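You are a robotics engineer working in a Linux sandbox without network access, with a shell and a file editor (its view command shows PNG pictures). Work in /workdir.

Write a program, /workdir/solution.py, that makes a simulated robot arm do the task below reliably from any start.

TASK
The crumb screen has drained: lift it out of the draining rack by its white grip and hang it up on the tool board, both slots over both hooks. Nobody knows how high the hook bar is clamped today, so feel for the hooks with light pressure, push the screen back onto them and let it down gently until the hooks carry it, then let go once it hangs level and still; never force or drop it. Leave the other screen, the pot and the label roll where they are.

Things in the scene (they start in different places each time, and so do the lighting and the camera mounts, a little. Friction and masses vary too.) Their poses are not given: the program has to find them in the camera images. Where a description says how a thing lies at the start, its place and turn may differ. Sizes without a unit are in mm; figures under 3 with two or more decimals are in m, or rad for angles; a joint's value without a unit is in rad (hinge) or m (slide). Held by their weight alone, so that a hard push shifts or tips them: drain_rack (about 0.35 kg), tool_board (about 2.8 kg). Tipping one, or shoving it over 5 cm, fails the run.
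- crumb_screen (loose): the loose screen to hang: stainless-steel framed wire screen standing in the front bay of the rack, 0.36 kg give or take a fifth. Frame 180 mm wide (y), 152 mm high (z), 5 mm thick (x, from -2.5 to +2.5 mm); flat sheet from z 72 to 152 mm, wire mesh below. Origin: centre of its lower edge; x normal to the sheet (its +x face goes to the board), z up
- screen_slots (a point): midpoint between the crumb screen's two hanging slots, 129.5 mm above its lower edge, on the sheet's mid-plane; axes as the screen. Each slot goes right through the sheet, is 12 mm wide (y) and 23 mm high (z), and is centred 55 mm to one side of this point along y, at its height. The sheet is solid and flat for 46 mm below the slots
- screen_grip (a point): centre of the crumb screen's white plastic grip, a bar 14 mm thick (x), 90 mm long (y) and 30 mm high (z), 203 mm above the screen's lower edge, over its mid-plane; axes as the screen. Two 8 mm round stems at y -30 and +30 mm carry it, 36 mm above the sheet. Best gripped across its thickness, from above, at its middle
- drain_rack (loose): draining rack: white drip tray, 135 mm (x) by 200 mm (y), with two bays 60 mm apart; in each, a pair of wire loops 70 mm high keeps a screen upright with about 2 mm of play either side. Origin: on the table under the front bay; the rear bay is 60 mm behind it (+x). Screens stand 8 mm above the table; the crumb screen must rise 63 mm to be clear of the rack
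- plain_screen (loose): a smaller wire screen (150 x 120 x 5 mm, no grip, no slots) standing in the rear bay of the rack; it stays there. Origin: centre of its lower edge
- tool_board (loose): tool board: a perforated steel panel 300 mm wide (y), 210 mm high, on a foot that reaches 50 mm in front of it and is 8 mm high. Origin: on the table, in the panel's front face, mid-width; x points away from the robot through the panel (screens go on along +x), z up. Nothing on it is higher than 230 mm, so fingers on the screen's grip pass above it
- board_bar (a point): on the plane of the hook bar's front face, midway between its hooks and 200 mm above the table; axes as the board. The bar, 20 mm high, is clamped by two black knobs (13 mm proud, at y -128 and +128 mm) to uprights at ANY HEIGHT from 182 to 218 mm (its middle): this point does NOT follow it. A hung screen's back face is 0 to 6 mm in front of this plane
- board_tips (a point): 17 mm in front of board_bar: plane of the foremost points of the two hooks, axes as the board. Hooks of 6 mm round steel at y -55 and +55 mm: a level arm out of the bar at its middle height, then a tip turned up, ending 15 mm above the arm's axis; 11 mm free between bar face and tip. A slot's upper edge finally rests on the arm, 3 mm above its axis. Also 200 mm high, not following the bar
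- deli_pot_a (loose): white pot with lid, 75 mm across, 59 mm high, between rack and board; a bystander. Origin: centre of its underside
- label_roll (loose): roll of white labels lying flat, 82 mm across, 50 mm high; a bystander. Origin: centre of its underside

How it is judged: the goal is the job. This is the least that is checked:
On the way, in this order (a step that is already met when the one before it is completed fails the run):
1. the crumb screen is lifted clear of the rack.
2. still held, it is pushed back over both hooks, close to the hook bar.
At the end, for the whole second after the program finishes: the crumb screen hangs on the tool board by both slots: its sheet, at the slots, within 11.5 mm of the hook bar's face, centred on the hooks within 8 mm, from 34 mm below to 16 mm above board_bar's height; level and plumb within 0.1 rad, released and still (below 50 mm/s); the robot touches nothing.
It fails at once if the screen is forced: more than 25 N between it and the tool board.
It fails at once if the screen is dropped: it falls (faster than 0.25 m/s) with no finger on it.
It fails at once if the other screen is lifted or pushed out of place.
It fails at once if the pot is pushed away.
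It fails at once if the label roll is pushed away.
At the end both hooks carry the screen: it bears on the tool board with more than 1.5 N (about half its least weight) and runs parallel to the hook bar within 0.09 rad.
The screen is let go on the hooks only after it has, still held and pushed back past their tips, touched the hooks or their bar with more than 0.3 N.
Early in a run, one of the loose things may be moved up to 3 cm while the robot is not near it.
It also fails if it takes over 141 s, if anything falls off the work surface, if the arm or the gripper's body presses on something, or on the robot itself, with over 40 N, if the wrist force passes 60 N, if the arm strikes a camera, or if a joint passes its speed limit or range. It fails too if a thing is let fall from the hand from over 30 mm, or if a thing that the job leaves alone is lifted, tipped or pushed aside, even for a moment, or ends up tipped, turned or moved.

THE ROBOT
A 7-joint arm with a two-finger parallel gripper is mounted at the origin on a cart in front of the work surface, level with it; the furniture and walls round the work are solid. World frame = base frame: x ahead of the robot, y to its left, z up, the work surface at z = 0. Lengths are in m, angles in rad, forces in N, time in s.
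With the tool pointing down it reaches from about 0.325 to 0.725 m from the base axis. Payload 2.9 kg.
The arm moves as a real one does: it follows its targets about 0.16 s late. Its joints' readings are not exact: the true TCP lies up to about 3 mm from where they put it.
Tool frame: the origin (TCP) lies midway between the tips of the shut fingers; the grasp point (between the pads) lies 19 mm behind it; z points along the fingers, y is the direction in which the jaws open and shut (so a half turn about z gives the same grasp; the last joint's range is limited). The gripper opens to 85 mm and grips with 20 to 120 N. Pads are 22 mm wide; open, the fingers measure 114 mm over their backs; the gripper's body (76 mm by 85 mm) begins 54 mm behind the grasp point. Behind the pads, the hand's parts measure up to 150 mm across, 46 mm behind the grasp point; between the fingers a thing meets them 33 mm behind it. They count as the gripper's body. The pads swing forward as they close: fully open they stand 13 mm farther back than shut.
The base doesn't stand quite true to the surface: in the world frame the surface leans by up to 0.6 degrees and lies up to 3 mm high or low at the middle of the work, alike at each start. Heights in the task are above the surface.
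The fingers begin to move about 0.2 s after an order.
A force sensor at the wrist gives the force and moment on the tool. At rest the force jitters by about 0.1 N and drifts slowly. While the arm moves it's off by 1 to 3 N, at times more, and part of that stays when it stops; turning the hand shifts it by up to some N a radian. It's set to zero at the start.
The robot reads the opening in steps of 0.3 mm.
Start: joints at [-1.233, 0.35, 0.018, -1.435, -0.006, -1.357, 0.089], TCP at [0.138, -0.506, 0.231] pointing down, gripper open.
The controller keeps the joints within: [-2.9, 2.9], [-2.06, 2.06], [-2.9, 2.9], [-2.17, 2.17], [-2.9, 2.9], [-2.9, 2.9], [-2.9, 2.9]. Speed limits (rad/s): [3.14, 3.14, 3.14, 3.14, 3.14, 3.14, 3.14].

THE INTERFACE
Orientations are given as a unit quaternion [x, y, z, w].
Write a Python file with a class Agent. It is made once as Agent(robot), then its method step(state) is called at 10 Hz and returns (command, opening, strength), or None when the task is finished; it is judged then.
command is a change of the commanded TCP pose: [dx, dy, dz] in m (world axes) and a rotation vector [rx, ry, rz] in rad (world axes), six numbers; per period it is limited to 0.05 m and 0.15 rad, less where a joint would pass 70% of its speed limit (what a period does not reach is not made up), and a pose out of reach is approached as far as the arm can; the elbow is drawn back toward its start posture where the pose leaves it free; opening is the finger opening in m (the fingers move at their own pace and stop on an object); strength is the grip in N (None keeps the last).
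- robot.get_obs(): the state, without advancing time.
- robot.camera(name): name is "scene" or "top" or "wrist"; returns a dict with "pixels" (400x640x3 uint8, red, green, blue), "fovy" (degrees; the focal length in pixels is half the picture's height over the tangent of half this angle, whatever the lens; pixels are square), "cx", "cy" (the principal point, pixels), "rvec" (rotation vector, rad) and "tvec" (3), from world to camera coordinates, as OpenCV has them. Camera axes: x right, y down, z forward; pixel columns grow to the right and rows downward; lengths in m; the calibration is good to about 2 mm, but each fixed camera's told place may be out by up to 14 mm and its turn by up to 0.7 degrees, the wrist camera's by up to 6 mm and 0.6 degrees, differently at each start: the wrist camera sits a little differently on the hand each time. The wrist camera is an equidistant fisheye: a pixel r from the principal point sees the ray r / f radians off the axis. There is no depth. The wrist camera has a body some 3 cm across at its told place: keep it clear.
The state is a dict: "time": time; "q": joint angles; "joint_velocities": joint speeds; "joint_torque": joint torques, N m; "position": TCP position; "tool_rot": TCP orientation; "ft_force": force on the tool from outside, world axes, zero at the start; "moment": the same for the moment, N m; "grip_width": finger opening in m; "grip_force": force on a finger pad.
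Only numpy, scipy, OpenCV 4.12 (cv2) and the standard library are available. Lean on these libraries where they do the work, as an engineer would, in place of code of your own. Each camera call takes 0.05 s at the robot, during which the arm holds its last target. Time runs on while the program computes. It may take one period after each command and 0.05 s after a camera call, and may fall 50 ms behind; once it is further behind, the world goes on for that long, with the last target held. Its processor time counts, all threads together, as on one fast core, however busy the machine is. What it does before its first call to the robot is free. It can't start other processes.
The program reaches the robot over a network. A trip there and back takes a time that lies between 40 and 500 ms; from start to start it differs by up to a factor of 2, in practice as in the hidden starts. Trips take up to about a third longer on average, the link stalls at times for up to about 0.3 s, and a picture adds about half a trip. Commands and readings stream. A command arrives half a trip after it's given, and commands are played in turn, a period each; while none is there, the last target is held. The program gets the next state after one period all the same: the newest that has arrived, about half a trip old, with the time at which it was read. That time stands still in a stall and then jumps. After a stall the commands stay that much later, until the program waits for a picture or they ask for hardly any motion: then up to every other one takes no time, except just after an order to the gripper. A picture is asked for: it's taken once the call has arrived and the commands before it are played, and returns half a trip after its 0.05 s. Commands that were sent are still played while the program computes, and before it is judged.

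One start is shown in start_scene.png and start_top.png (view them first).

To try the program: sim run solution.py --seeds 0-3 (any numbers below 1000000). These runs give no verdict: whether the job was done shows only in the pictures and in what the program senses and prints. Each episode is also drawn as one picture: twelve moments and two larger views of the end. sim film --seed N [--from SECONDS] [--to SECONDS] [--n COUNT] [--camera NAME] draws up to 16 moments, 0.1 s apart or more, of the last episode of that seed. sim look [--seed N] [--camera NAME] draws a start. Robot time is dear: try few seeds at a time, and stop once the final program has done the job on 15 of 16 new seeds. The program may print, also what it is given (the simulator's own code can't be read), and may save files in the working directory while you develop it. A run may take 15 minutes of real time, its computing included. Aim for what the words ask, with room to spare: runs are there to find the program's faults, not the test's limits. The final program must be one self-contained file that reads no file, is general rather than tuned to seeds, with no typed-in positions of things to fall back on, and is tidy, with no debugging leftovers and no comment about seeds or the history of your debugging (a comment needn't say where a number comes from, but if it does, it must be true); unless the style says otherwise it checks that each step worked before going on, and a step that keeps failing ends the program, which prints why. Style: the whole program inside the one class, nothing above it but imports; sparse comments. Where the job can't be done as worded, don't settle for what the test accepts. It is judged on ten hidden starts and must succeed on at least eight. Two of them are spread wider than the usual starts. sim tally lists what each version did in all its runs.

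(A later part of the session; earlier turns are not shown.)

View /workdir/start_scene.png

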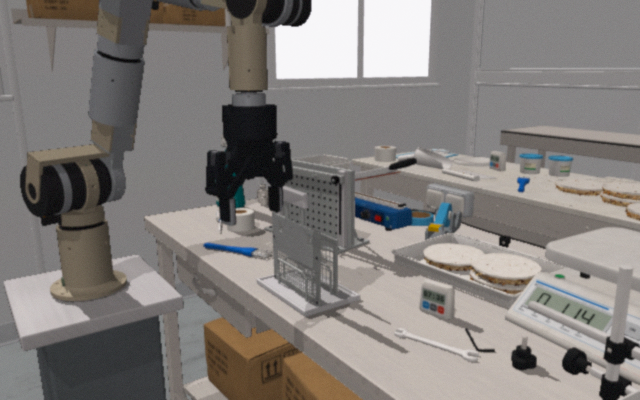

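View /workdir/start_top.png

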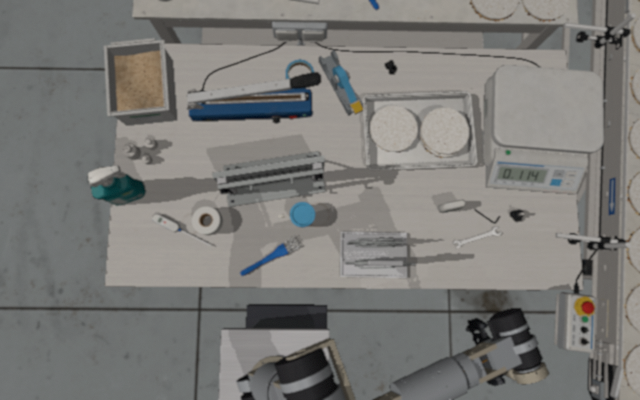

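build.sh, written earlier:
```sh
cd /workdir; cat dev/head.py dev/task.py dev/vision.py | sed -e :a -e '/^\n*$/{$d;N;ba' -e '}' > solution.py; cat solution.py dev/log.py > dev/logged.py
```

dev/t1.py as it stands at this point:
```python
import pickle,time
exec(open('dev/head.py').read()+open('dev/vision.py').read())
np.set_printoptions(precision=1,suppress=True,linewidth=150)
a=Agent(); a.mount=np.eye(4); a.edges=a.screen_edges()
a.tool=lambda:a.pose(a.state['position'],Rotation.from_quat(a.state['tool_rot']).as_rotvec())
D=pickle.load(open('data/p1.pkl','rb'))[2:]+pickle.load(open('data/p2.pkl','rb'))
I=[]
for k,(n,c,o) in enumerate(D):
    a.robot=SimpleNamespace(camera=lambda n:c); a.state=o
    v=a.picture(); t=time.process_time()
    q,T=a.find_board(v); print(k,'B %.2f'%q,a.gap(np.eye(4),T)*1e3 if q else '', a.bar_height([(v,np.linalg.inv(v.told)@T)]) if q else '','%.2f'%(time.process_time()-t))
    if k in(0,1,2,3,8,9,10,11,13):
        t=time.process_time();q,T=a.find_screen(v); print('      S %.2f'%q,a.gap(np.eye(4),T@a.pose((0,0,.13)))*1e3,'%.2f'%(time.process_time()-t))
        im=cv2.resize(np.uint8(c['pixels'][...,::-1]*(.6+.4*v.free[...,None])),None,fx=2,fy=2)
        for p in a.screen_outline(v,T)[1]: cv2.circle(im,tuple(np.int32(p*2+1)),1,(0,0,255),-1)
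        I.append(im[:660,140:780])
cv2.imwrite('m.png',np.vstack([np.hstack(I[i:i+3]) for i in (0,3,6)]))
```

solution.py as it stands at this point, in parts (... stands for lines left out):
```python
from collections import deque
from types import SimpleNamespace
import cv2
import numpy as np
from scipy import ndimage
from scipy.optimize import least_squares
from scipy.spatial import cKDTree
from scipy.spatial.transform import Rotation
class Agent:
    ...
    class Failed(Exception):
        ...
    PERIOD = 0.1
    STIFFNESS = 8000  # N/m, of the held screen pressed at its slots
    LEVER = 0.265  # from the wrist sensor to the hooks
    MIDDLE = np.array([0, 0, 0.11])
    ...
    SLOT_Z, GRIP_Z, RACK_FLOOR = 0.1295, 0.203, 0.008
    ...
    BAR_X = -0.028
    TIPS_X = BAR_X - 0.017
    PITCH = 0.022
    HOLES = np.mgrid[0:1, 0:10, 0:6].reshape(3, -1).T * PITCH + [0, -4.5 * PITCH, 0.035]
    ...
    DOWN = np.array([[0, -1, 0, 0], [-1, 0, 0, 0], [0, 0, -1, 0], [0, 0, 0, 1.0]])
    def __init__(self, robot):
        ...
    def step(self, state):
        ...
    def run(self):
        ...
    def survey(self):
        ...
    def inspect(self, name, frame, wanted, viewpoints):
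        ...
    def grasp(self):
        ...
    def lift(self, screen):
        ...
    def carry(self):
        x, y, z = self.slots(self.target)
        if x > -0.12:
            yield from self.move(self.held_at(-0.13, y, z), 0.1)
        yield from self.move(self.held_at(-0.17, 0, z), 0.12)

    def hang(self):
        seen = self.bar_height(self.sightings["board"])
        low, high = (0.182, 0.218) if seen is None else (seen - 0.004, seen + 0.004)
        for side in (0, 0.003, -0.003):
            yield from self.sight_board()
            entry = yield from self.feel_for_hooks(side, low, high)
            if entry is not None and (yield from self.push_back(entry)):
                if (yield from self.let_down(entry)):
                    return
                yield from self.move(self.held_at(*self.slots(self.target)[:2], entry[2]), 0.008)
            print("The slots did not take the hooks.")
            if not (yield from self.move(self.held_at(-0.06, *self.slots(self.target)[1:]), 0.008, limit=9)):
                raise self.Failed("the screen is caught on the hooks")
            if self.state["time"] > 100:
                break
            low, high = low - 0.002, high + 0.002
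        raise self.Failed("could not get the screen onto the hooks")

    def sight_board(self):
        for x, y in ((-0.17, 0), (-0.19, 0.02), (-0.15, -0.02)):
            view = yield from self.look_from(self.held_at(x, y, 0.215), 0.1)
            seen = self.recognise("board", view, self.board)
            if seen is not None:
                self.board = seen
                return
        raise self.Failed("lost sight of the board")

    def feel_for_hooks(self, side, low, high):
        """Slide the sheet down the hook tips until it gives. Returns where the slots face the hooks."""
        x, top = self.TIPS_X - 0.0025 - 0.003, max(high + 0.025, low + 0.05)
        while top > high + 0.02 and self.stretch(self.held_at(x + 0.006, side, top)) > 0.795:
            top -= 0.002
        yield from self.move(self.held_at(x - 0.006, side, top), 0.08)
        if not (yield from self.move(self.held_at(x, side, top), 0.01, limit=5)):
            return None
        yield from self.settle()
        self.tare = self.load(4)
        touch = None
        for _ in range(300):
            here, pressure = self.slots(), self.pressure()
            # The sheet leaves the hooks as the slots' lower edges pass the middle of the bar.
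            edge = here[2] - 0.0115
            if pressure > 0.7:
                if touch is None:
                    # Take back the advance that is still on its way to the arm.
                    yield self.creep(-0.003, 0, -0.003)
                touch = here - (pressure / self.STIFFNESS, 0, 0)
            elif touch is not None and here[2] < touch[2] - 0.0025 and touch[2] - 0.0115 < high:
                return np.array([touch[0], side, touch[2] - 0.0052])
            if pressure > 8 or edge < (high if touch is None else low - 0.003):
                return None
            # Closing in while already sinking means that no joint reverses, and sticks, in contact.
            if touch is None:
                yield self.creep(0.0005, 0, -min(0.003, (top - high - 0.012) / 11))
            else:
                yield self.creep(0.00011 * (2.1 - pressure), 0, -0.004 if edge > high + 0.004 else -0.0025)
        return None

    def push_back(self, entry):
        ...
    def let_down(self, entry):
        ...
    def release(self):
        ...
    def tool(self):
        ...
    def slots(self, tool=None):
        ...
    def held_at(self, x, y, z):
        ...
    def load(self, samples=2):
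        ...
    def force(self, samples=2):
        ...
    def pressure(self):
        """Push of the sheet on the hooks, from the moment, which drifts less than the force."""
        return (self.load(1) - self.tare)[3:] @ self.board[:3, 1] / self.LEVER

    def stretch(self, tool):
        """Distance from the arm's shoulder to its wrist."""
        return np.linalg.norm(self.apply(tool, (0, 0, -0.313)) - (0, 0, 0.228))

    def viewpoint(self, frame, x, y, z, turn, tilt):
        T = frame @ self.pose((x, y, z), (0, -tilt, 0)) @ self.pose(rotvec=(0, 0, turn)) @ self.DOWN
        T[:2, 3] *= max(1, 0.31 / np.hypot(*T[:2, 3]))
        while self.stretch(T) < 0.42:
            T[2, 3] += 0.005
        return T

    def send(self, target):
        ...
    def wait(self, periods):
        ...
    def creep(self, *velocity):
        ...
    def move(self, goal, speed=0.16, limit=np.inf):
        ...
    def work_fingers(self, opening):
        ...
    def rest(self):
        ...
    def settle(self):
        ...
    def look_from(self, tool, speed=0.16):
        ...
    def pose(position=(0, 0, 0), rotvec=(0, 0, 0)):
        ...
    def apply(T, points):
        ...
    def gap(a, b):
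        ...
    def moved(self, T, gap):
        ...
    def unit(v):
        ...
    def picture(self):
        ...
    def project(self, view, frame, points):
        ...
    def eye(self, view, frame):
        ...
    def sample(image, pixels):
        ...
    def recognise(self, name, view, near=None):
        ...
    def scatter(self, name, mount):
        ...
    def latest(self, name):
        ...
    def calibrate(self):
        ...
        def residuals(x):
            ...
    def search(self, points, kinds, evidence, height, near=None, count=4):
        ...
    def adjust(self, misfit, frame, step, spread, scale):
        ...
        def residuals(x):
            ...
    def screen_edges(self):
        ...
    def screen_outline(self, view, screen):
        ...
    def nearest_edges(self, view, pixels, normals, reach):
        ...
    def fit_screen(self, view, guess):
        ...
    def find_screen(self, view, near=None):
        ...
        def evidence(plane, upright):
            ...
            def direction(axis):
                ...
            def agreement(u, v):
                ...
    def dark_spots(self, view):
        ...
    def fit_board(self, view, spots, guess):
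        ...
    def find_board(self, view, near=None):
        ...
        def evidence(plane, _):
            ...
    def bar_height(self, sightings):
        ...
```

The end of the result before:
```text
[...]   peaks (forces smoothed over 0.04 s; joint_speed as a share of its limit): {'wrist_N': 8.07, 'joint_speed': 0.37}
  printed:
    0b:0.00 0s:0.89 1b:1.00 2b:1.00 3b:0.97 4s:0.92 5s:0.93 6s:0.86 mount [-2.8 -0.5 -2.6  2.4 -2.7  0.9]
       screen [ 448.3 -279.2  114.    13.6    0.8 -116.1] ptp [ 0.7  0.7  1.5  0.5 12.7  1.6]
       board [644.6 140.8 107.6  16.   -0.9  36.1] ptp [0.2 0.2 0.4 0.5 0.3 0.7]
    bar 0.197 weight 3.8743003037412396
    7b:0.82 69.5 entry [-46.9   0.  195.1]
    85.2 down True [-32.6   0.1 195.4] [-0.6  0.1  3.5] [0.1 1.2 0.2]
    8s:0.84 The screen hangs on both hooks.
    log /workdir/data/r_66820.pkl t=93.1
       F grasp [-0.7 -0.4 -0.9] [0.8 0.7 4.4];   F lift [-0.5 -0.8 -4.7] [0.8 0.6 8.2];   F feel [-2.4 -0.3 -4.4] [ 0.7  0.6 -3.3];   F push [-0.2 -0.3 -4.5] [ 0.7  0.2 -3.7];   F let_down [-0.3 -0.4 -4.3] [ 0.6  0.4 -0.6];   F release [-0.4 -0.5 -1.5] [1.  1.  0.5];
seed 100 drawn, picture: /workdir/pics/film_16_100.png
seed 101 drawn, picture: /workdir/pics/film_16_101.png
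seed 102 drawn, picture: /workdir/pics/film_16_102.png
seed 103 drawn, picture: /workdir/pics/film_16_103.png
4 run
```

```bash
cd /workdir; python3 - <<'E'
s=open('dev/task.py').read()
def rep(a,b):
    global s
    assert a in s,a
    s=s.replace(a,b)
rep("self.held_at(-0.17, 0, z), 0.12)","self.held_at(-0.2, 0, self.CARRY_Z), 0.12)")
rep("((-0.17, 0), (-0.19, 0.02), (-0.15, -0.02))","((-0.2, 0), (-0.215, 0.02), (-0.17, -0.02))")
rep("self.held_at(x, y, 0.215)","self.held_at(x, y, self.CARRY_Z)")
rep('''        x, top = self.TIPS_X - 0.0025 - 0.003, max(high + 0.025, low + 0.05)
        while top > high + 0.02 and self.stretch(self.held_at(x + 0.006, side, top)) > 0.795:
            top -= 0.002
''','''        x = self.TIPS_X - 0.0025 - 0.003
        top = self.height_in_reach(x + 0.006, max(high + 0.025, low + 0.05), high + 0.02)
        yield from self.hover()
''')
rep('''            low, high = low - 0.002, high + 0.002
''','''            low, high = low - 0.002, high + 0.002
            yield from self.hover()
''')
rep('''    def feel_for_hooks''','''    def hover(self):
        height = self.height_in_reach(-0.065, self.CARRY_Z, 0.22)
        yield from self.move(self.held_at(-0.065, 0, height), 0.08)

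    def feel_for_hooks''')
rep('''    def viewpoint''','''    def height_in_reach(self, x, height, least):
        while height > least and self.stretch(self.held_at(x, 0, height)) > 0.795:
            height -= 0.002
        return height

    def viewpoint''')
rep('self.state["time"] > 100','self.state["time"] > 97')
open('dev/task.py','w').write(s)
s=open('dev/head.py').read()
rep("    MIDDLE =","    CARRY_Z = 0.275  # slot height at which the screen passes over the other one\n    MIDDLE ="); open('dev/head.py','w').write(s)
E
sh dev/build.sh; sim run solution.py --seeds 200-203
```

```text
seed 200: ran (100.06 s, 2.37 s of it while the program computed)
  peaks (forces smoothed over 0.04 s; joint_speed as a share of its limit): {'wrist_N': 4.25, 'joint_speed': 0.37}
  printed:
    The screen hangs on both hooks.
seed 201: ran (99.88 s, 2.42 s of it while the program computed)
  peaks (forces smoothed over 0.04 s; joint_speed as a share of its limit): {'wrist_N': 4.21, 'joint_speed': 0.37}
  printed:
    The screen hangs on both hooks.
seed 202: ran (95.42 s, 2.42 s of it while the program computed)
  peaks (forces smoothed over 0.04 s; joint_speed as a share of its limit): {'wrist_N': 4.88, 'joint_speed': 0.37}
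  printed:
    The screen hangs on both hooks.
seed 203: ran (99.5 s, 2.28 s of it while the program computed)
  peaks (forces smoothed over 0.04 s; joint_speed as a share of its limit): {'wrist_N': 7.01, 'joint_speed': 0.36}
  printed:
    The screen hangs on both hooks.
seed 200 drawn, picture: /workdir/pics/film_20_200.png
seed 201 drawn, picture: /workdir/pics/film_20_201.png
seed 202 drawn, picture: /workdir/pics/film_20_202.png
seed 203 drawn, picture: /workdir/pics/film_20_203.png
4 run
```

View /workdir/pics/film_20_203.png

```bash
cd /workdir; sim run solution.py --seeds 204-209
```

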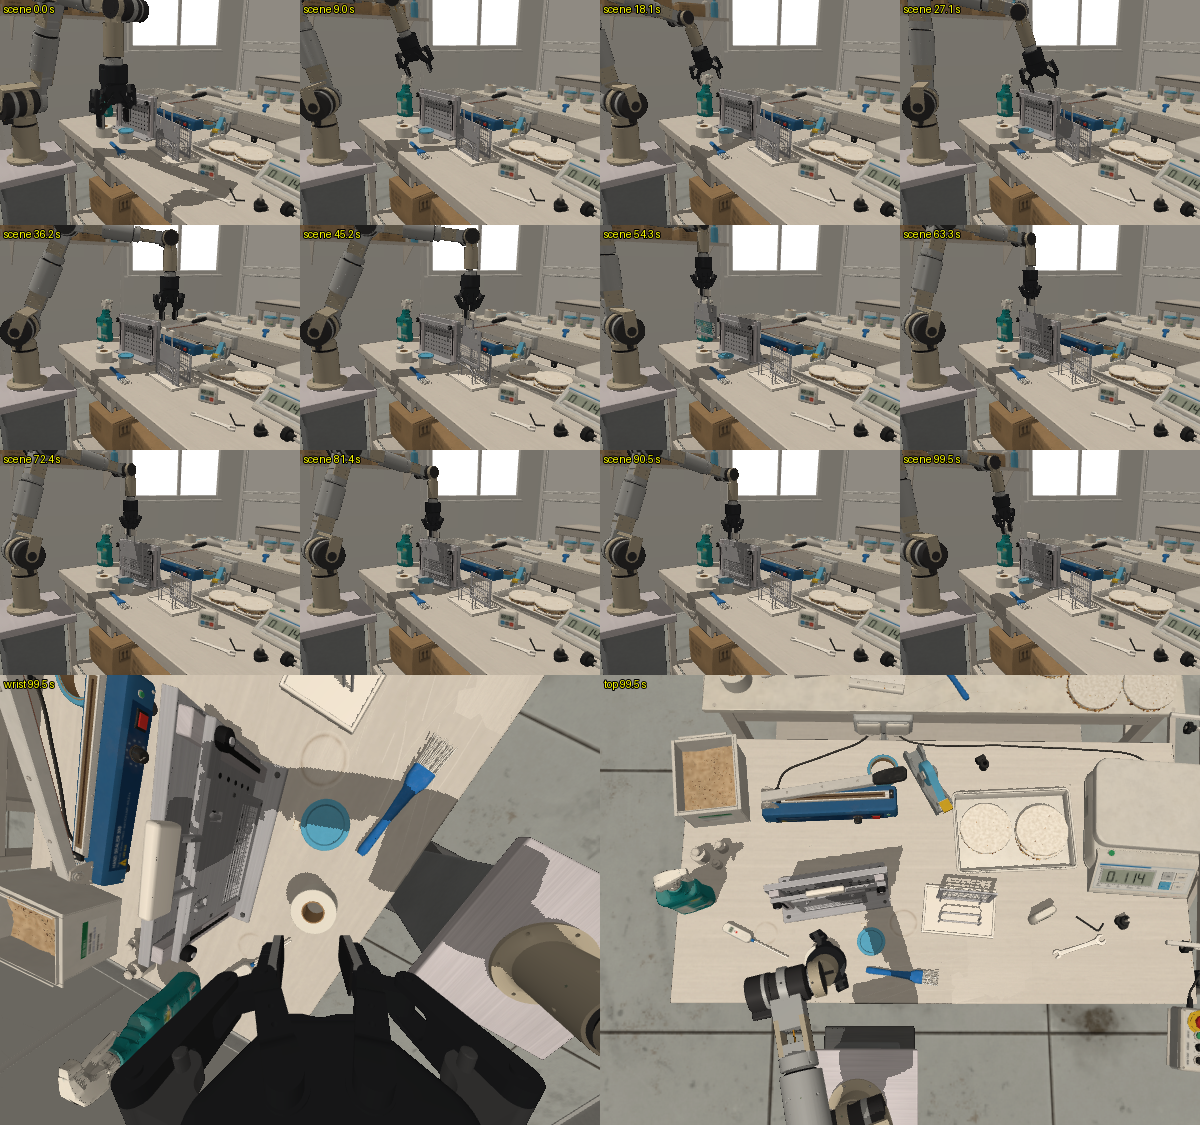

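```text
seed 204: ran (99.61 s, 2.34 s of it while the program computed)
  peaks (forces smoothed over 0.04 s; joint_speed as a share of its limit): {'wrist_N': 4.68, 'joint_speed': 0.36}
  printed:
    The screen hangs on both hooks.
seed 205: ran (109.62 s, 4.73 s of it while the program computed)
  peaks (forces smoothed over 0.04 s; joint_speed as a share of its limit): {'wrist_N': 4.62, 'joint_speed': 0.36}
  printed:
    The screen hangs on both hooks.
seed 206: ran (97.18 s, 2.37 s of it while the program computed)
  peaks (forces smoothed over 0.04 s; joint_speed as a share of its limit): {'wrist_N': 4.83, 'joint_speed': 0.4}
  printed:
    The screen hangs on both hooks.
seed 207: ran (95.58 s, 2.2 s of it while the program computed)
  peaks (forces smoothed over 0.04 s; joint_speed as a share of its limit): {'wrist_N': 7.89, 'joint_speed': 0.37}
  printed:
    The screen hangs on both hooks.
seed 208: ran (93.65 s, 2.22 s of it while the program computed)
  peaks (forces smoothed over 0.04 s; joint_speed as a share of its limit): {'wrist_N': 4.7, 'joint_speed': 0.36}
  printed:
    The screen hangs on both hooks.
seed 209: ran (96.28 s, 2.33 s of it while the program computed)
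  peaks (forces smoothed over 0.04 s; joint_speed as a share of its limit): {'wrist_N': 4.27, 'joint_speed': 0.38}
  printed:
    The screen hangs on both hooks.
seed 204 drawn, picture: /workdir/pics/film_26_204.png
seed 205 drawn, picture: /workdir/pics/film_26_205.png
seed 206 drawn, picture: /workdir/pics/film_26_206.png
seed 207 drawn, picture: /workdir/pics/film_26_207.png
seed 208 drawn, picture: /workdir/pics/film_26_208.png
seed 209 drawn, picture: /workdir/pics/film_26_209.png
6 run
```

View /workdir/pics/film_26_205.png

```bash
cd /workdir; sim run solution.py --seeds 210-215
```

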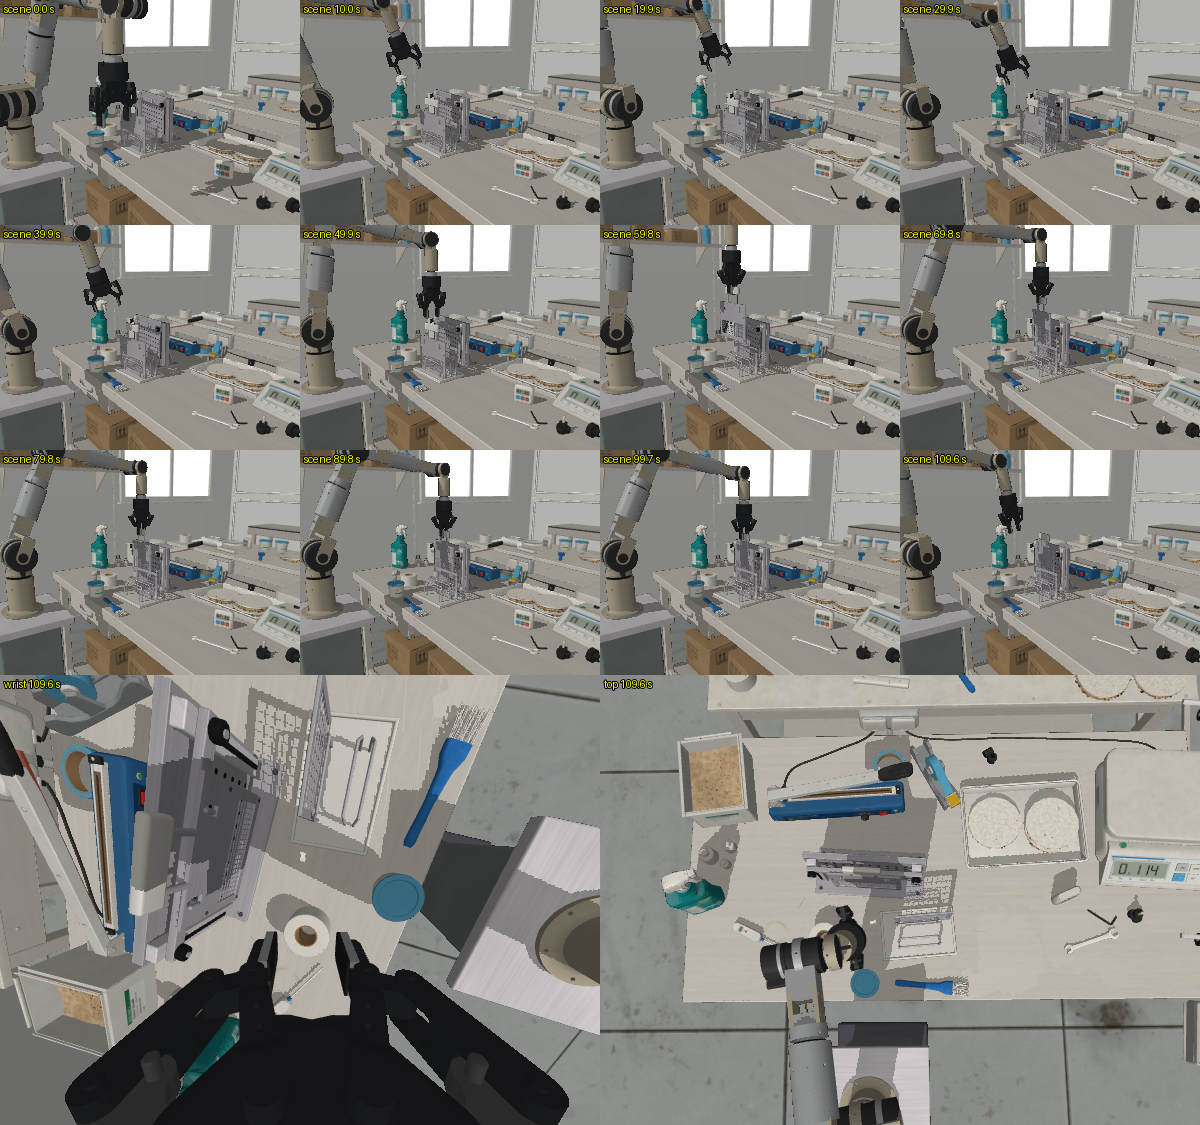

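```text
seed 210: ran (97.77 s, 2.39 s of it while the program computed)
  peaks (forces smoothed over 0.04 s; joint_speed as a share of its limit): {'wrist_N': 4.49, 'joint_speed': 0.4}
  printed:
    The screen hangs on both hooks.
seed 211: ran (99.04 s, 2.27 s of it while the program computed)
  peaks (forces smoothed over 0.04 s; joint_speed as a share of its limit): {'wrist_N': 5.12, 'joint_speed': 0.36}
  printed:
    The screen hangs on both hooks.
seed 212: ran (94.37 s, 2.46 s of it while the program computed)
  peaks (forces smoothed over 0.04 s; joint_speed as a share of its limit): {'wrist_N': 4.25, 'joint_speed': 0.36}
  printed:
    The screen hangs on both hooks.
seed 213: ran (94.01 s, 2.27 s of it while the program computed)
  peaks (forces smoothed over 0.04 s; joint_speed as a share of its limit): {'wrist_N': 3.58, 'joint_speed': 0.39}
  printed:
    The screen hangs on both hooks.
seed 214: ran (101.74 s, 2.24 s of it while the program computed)
  peaks (forces smoothed over 0.04 s; joint_speed as a share of its limit): {'wrist_N': 5.82, 'joint_speed': 0.65}
  printed:
    The screen hangs on both hooks.
seed 215: ran (94.27 s, 2.33 s of it while the program computed)
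  peaks (forces smoothed over 0.04 s; joint_speed as a share of its limit): {'wrist_N': 4.22, 'joint_speed': 0.39}
  printed:
    The screen hangs on both hooks.
seed 210 drawn, picture: /workdir/pics/film_32_210.png
seed 211 drawn, picture: /workdir/pics/film_32_211.png
seed 212 drawn, picture: /workdir/pics/film_32_212.png
seed 213 drawn, picture: /workdir/pics/film_32_213.png
seed 214 drawn, picture: /workdir/pics/film_32_214.png
seed 215 drawn, picture: /workdir/pics/film_32_215.png
6 run
```

```bash
cd /workdir; python3 - <<'E'
import cv2,glob,numpy as np
F=[cv2.imread(glob.glob(f'pics/film_*_{s}.png')[0]) for s in range(200,216)]
g=lambda I,n:np.vstack([np.hstack(I[i:i+n]) for i in range(0,16,n)])
cv2.imwrite('m.png',g([f[675:1035,20:420] for f in F],4))
cv2.imwrite('m2.png',g([cv2.resize(np.hstack([f[85:185,70:220],f[535:635,970:1120]]),None,fx=1.6,fy=1.6,interpolation=cv2.INTER_CUBIC) for f in F],4))
E
sim tally; grep -nE "open\(|pickle|seed|print" solution.py; wc -l solution.py
```

View /workdir/m.png

View /workdir/m2.png

```text
version 1, dev/p0.py: 1 runs, on seeds 1; peak wrist force 0 N, highest fall 0 mm, largest shift of a thing to be left alone 0 mm
version 2, dev/p1.py: 1 runs, on seeds 1; peak wrist force 2 N, highest fall 0 mm, largest shift of a thing to be left alone 0 mm
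version 3, dev/p2.py: 1 runs, on seeds 1; peak wrist force 2 N, highest fall 0 mm, largest shift of a thing to be left alone 0 mm
version 4, dev/logged.py: 1 runs, on seeds 1; peak wrist force 7 N, highest fall 0 mm, largest shift of a thing to be left alone 0 mm
version 5, dev/logged.py: 2 runs, on seeds 1,23; peak wrist force 11 N, highest fall 0 mm, largest shift of a thing to be left alone 3 mm
version 6, dev/logged.py: 4 runs, on seeds 11,20,22,25; peak wrist force 6 N, highest fall 0 mm, largest shift of a thing to be left alone 0 mm
version 7, dev/fault_side.py: 1 runs, on seeds 21; peak wrist force 4 N, highest fall 0 mm, largest shift of a thing to be left alone 0 mm
version 8, dev/fault_knobs.py: 1 runs, on seeds 9; peak wrist force 5 N, highest fall 0 mm, largest shift of a thing to be left alone 0 mm
version 9, dev/logged.py: 4 runs, on seeds 100-103; peak wrist force 8 N, highest fall 0 mm, largest shift of a thing to be left alone 0 mm
version 10, solution.py as it stands: 16 runs, on seeds 200-215; peak wrist force 8 N, highest fall 0 mm, largest shift of a thing to be left alone 1 mm
53:            print("Stopped:", reason)
74:        print("The screen hangs on both hooks.")
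127:            print("Missed the grip.")
161:            print("The slots did not take the hooks.")
634 solution.py
```

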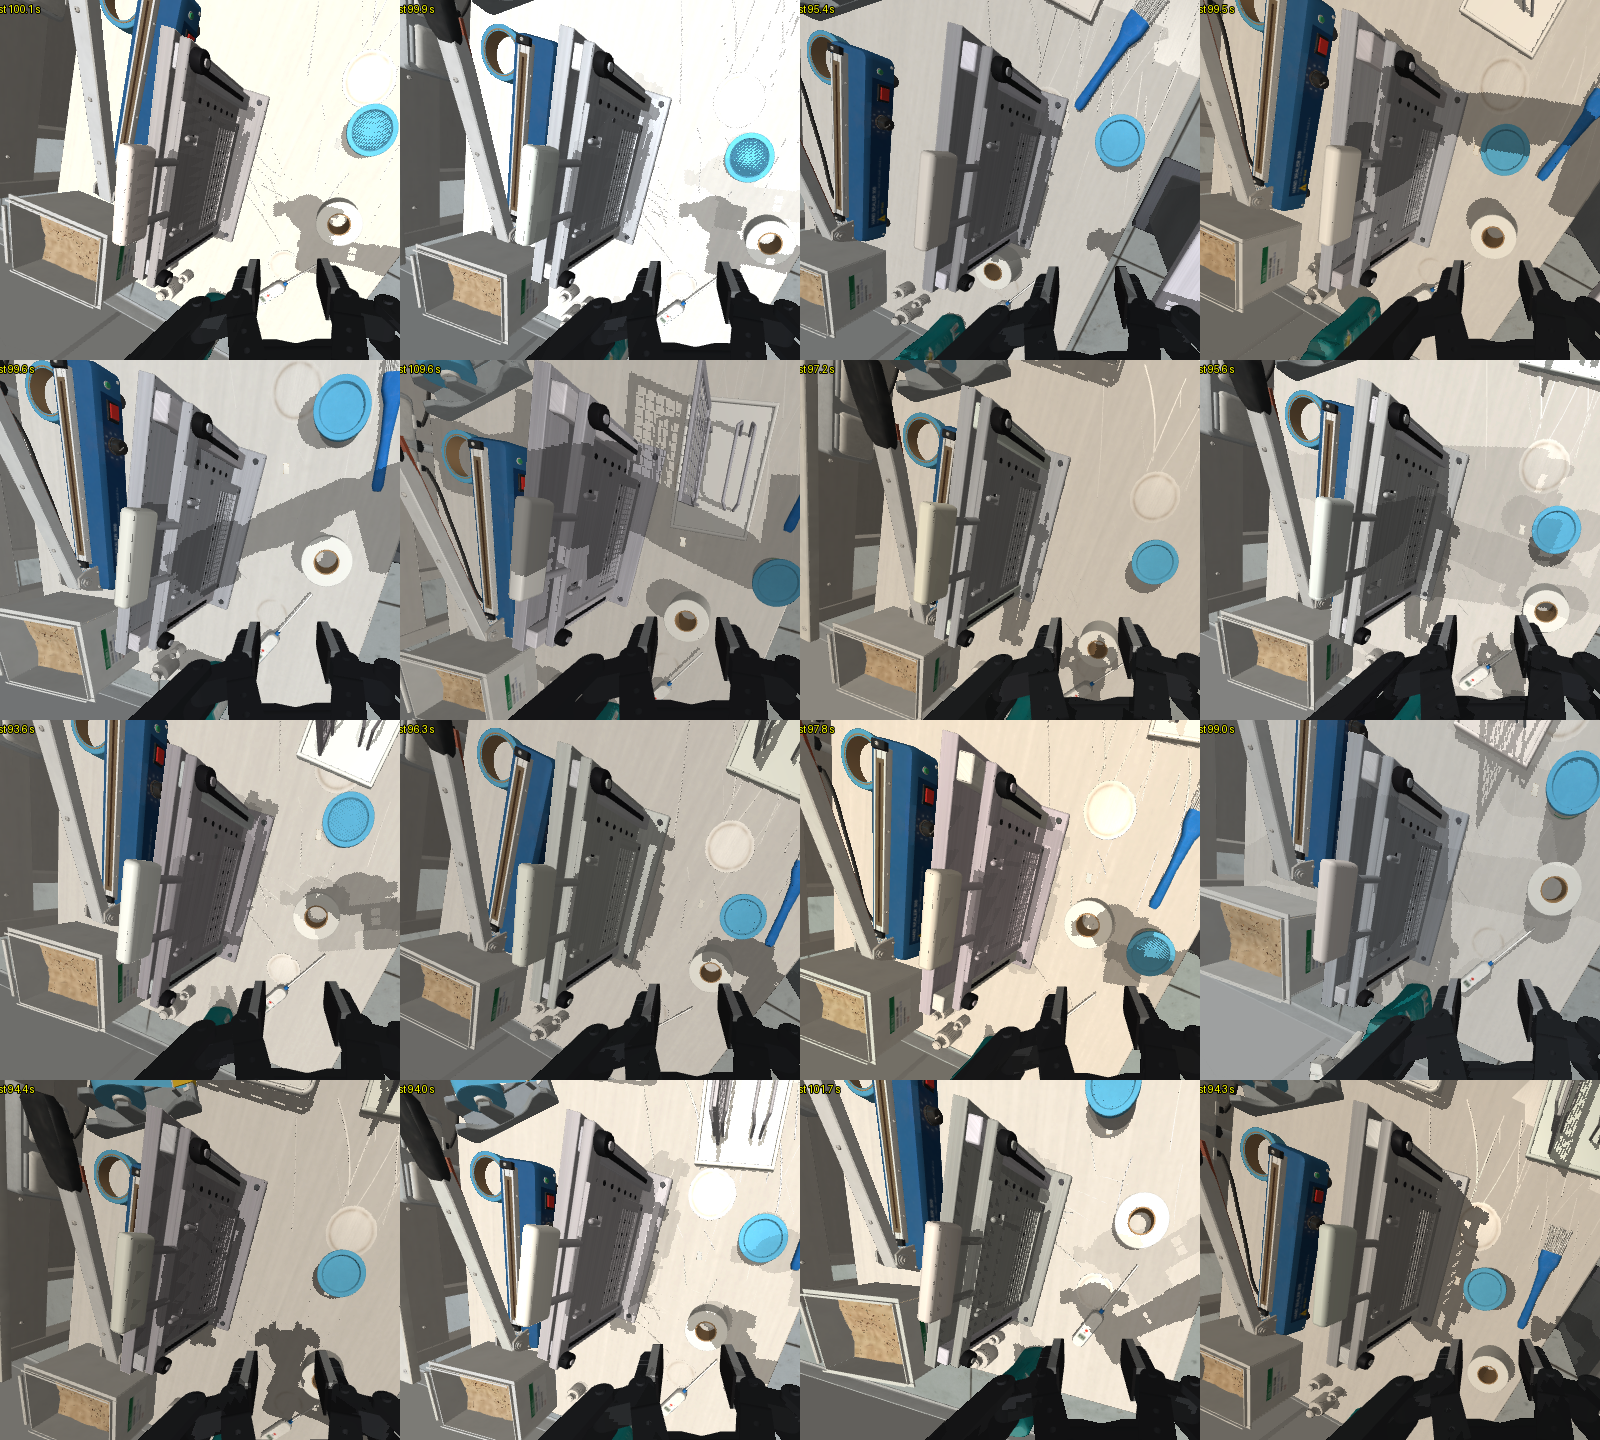

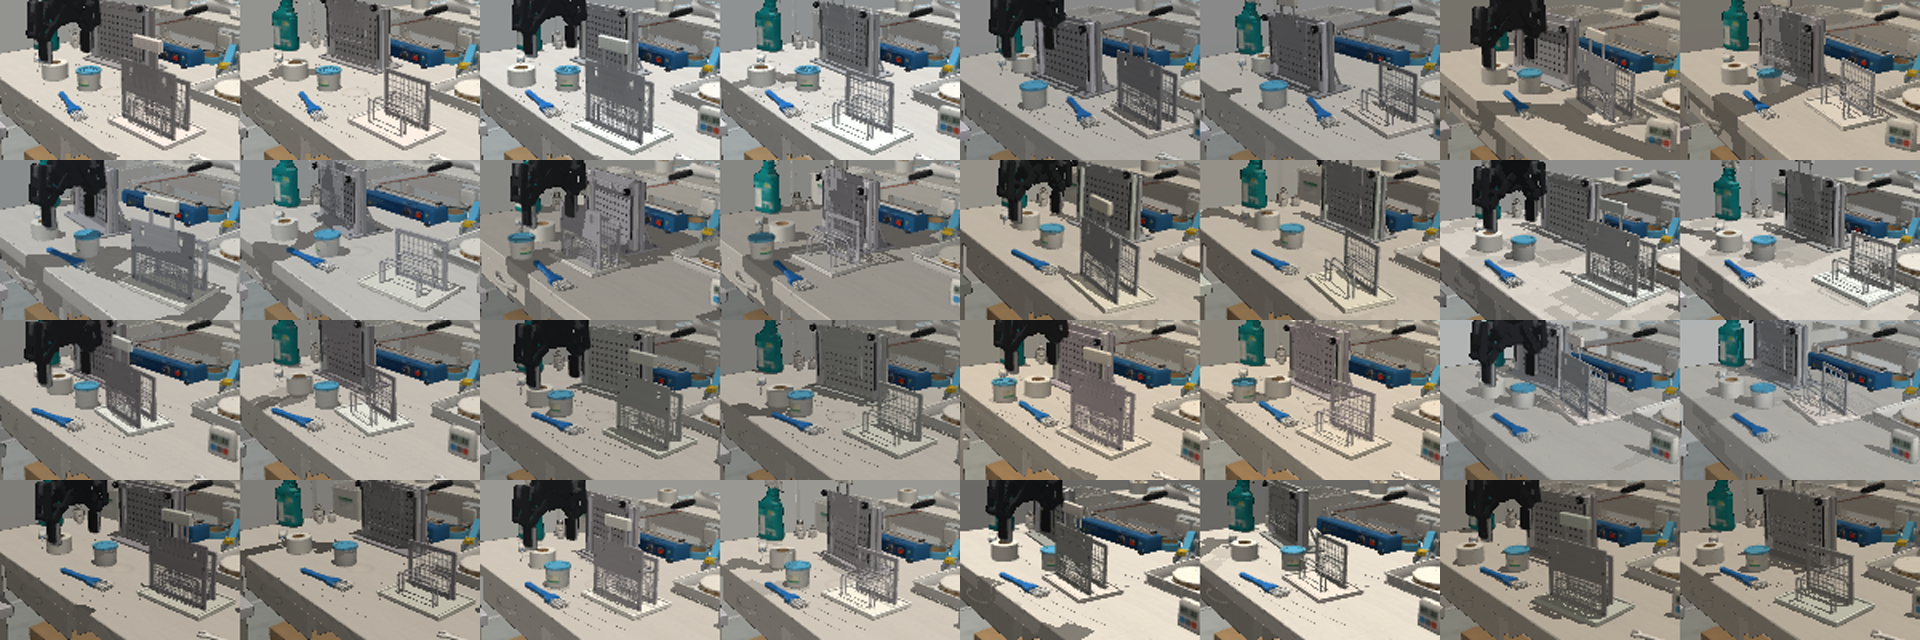

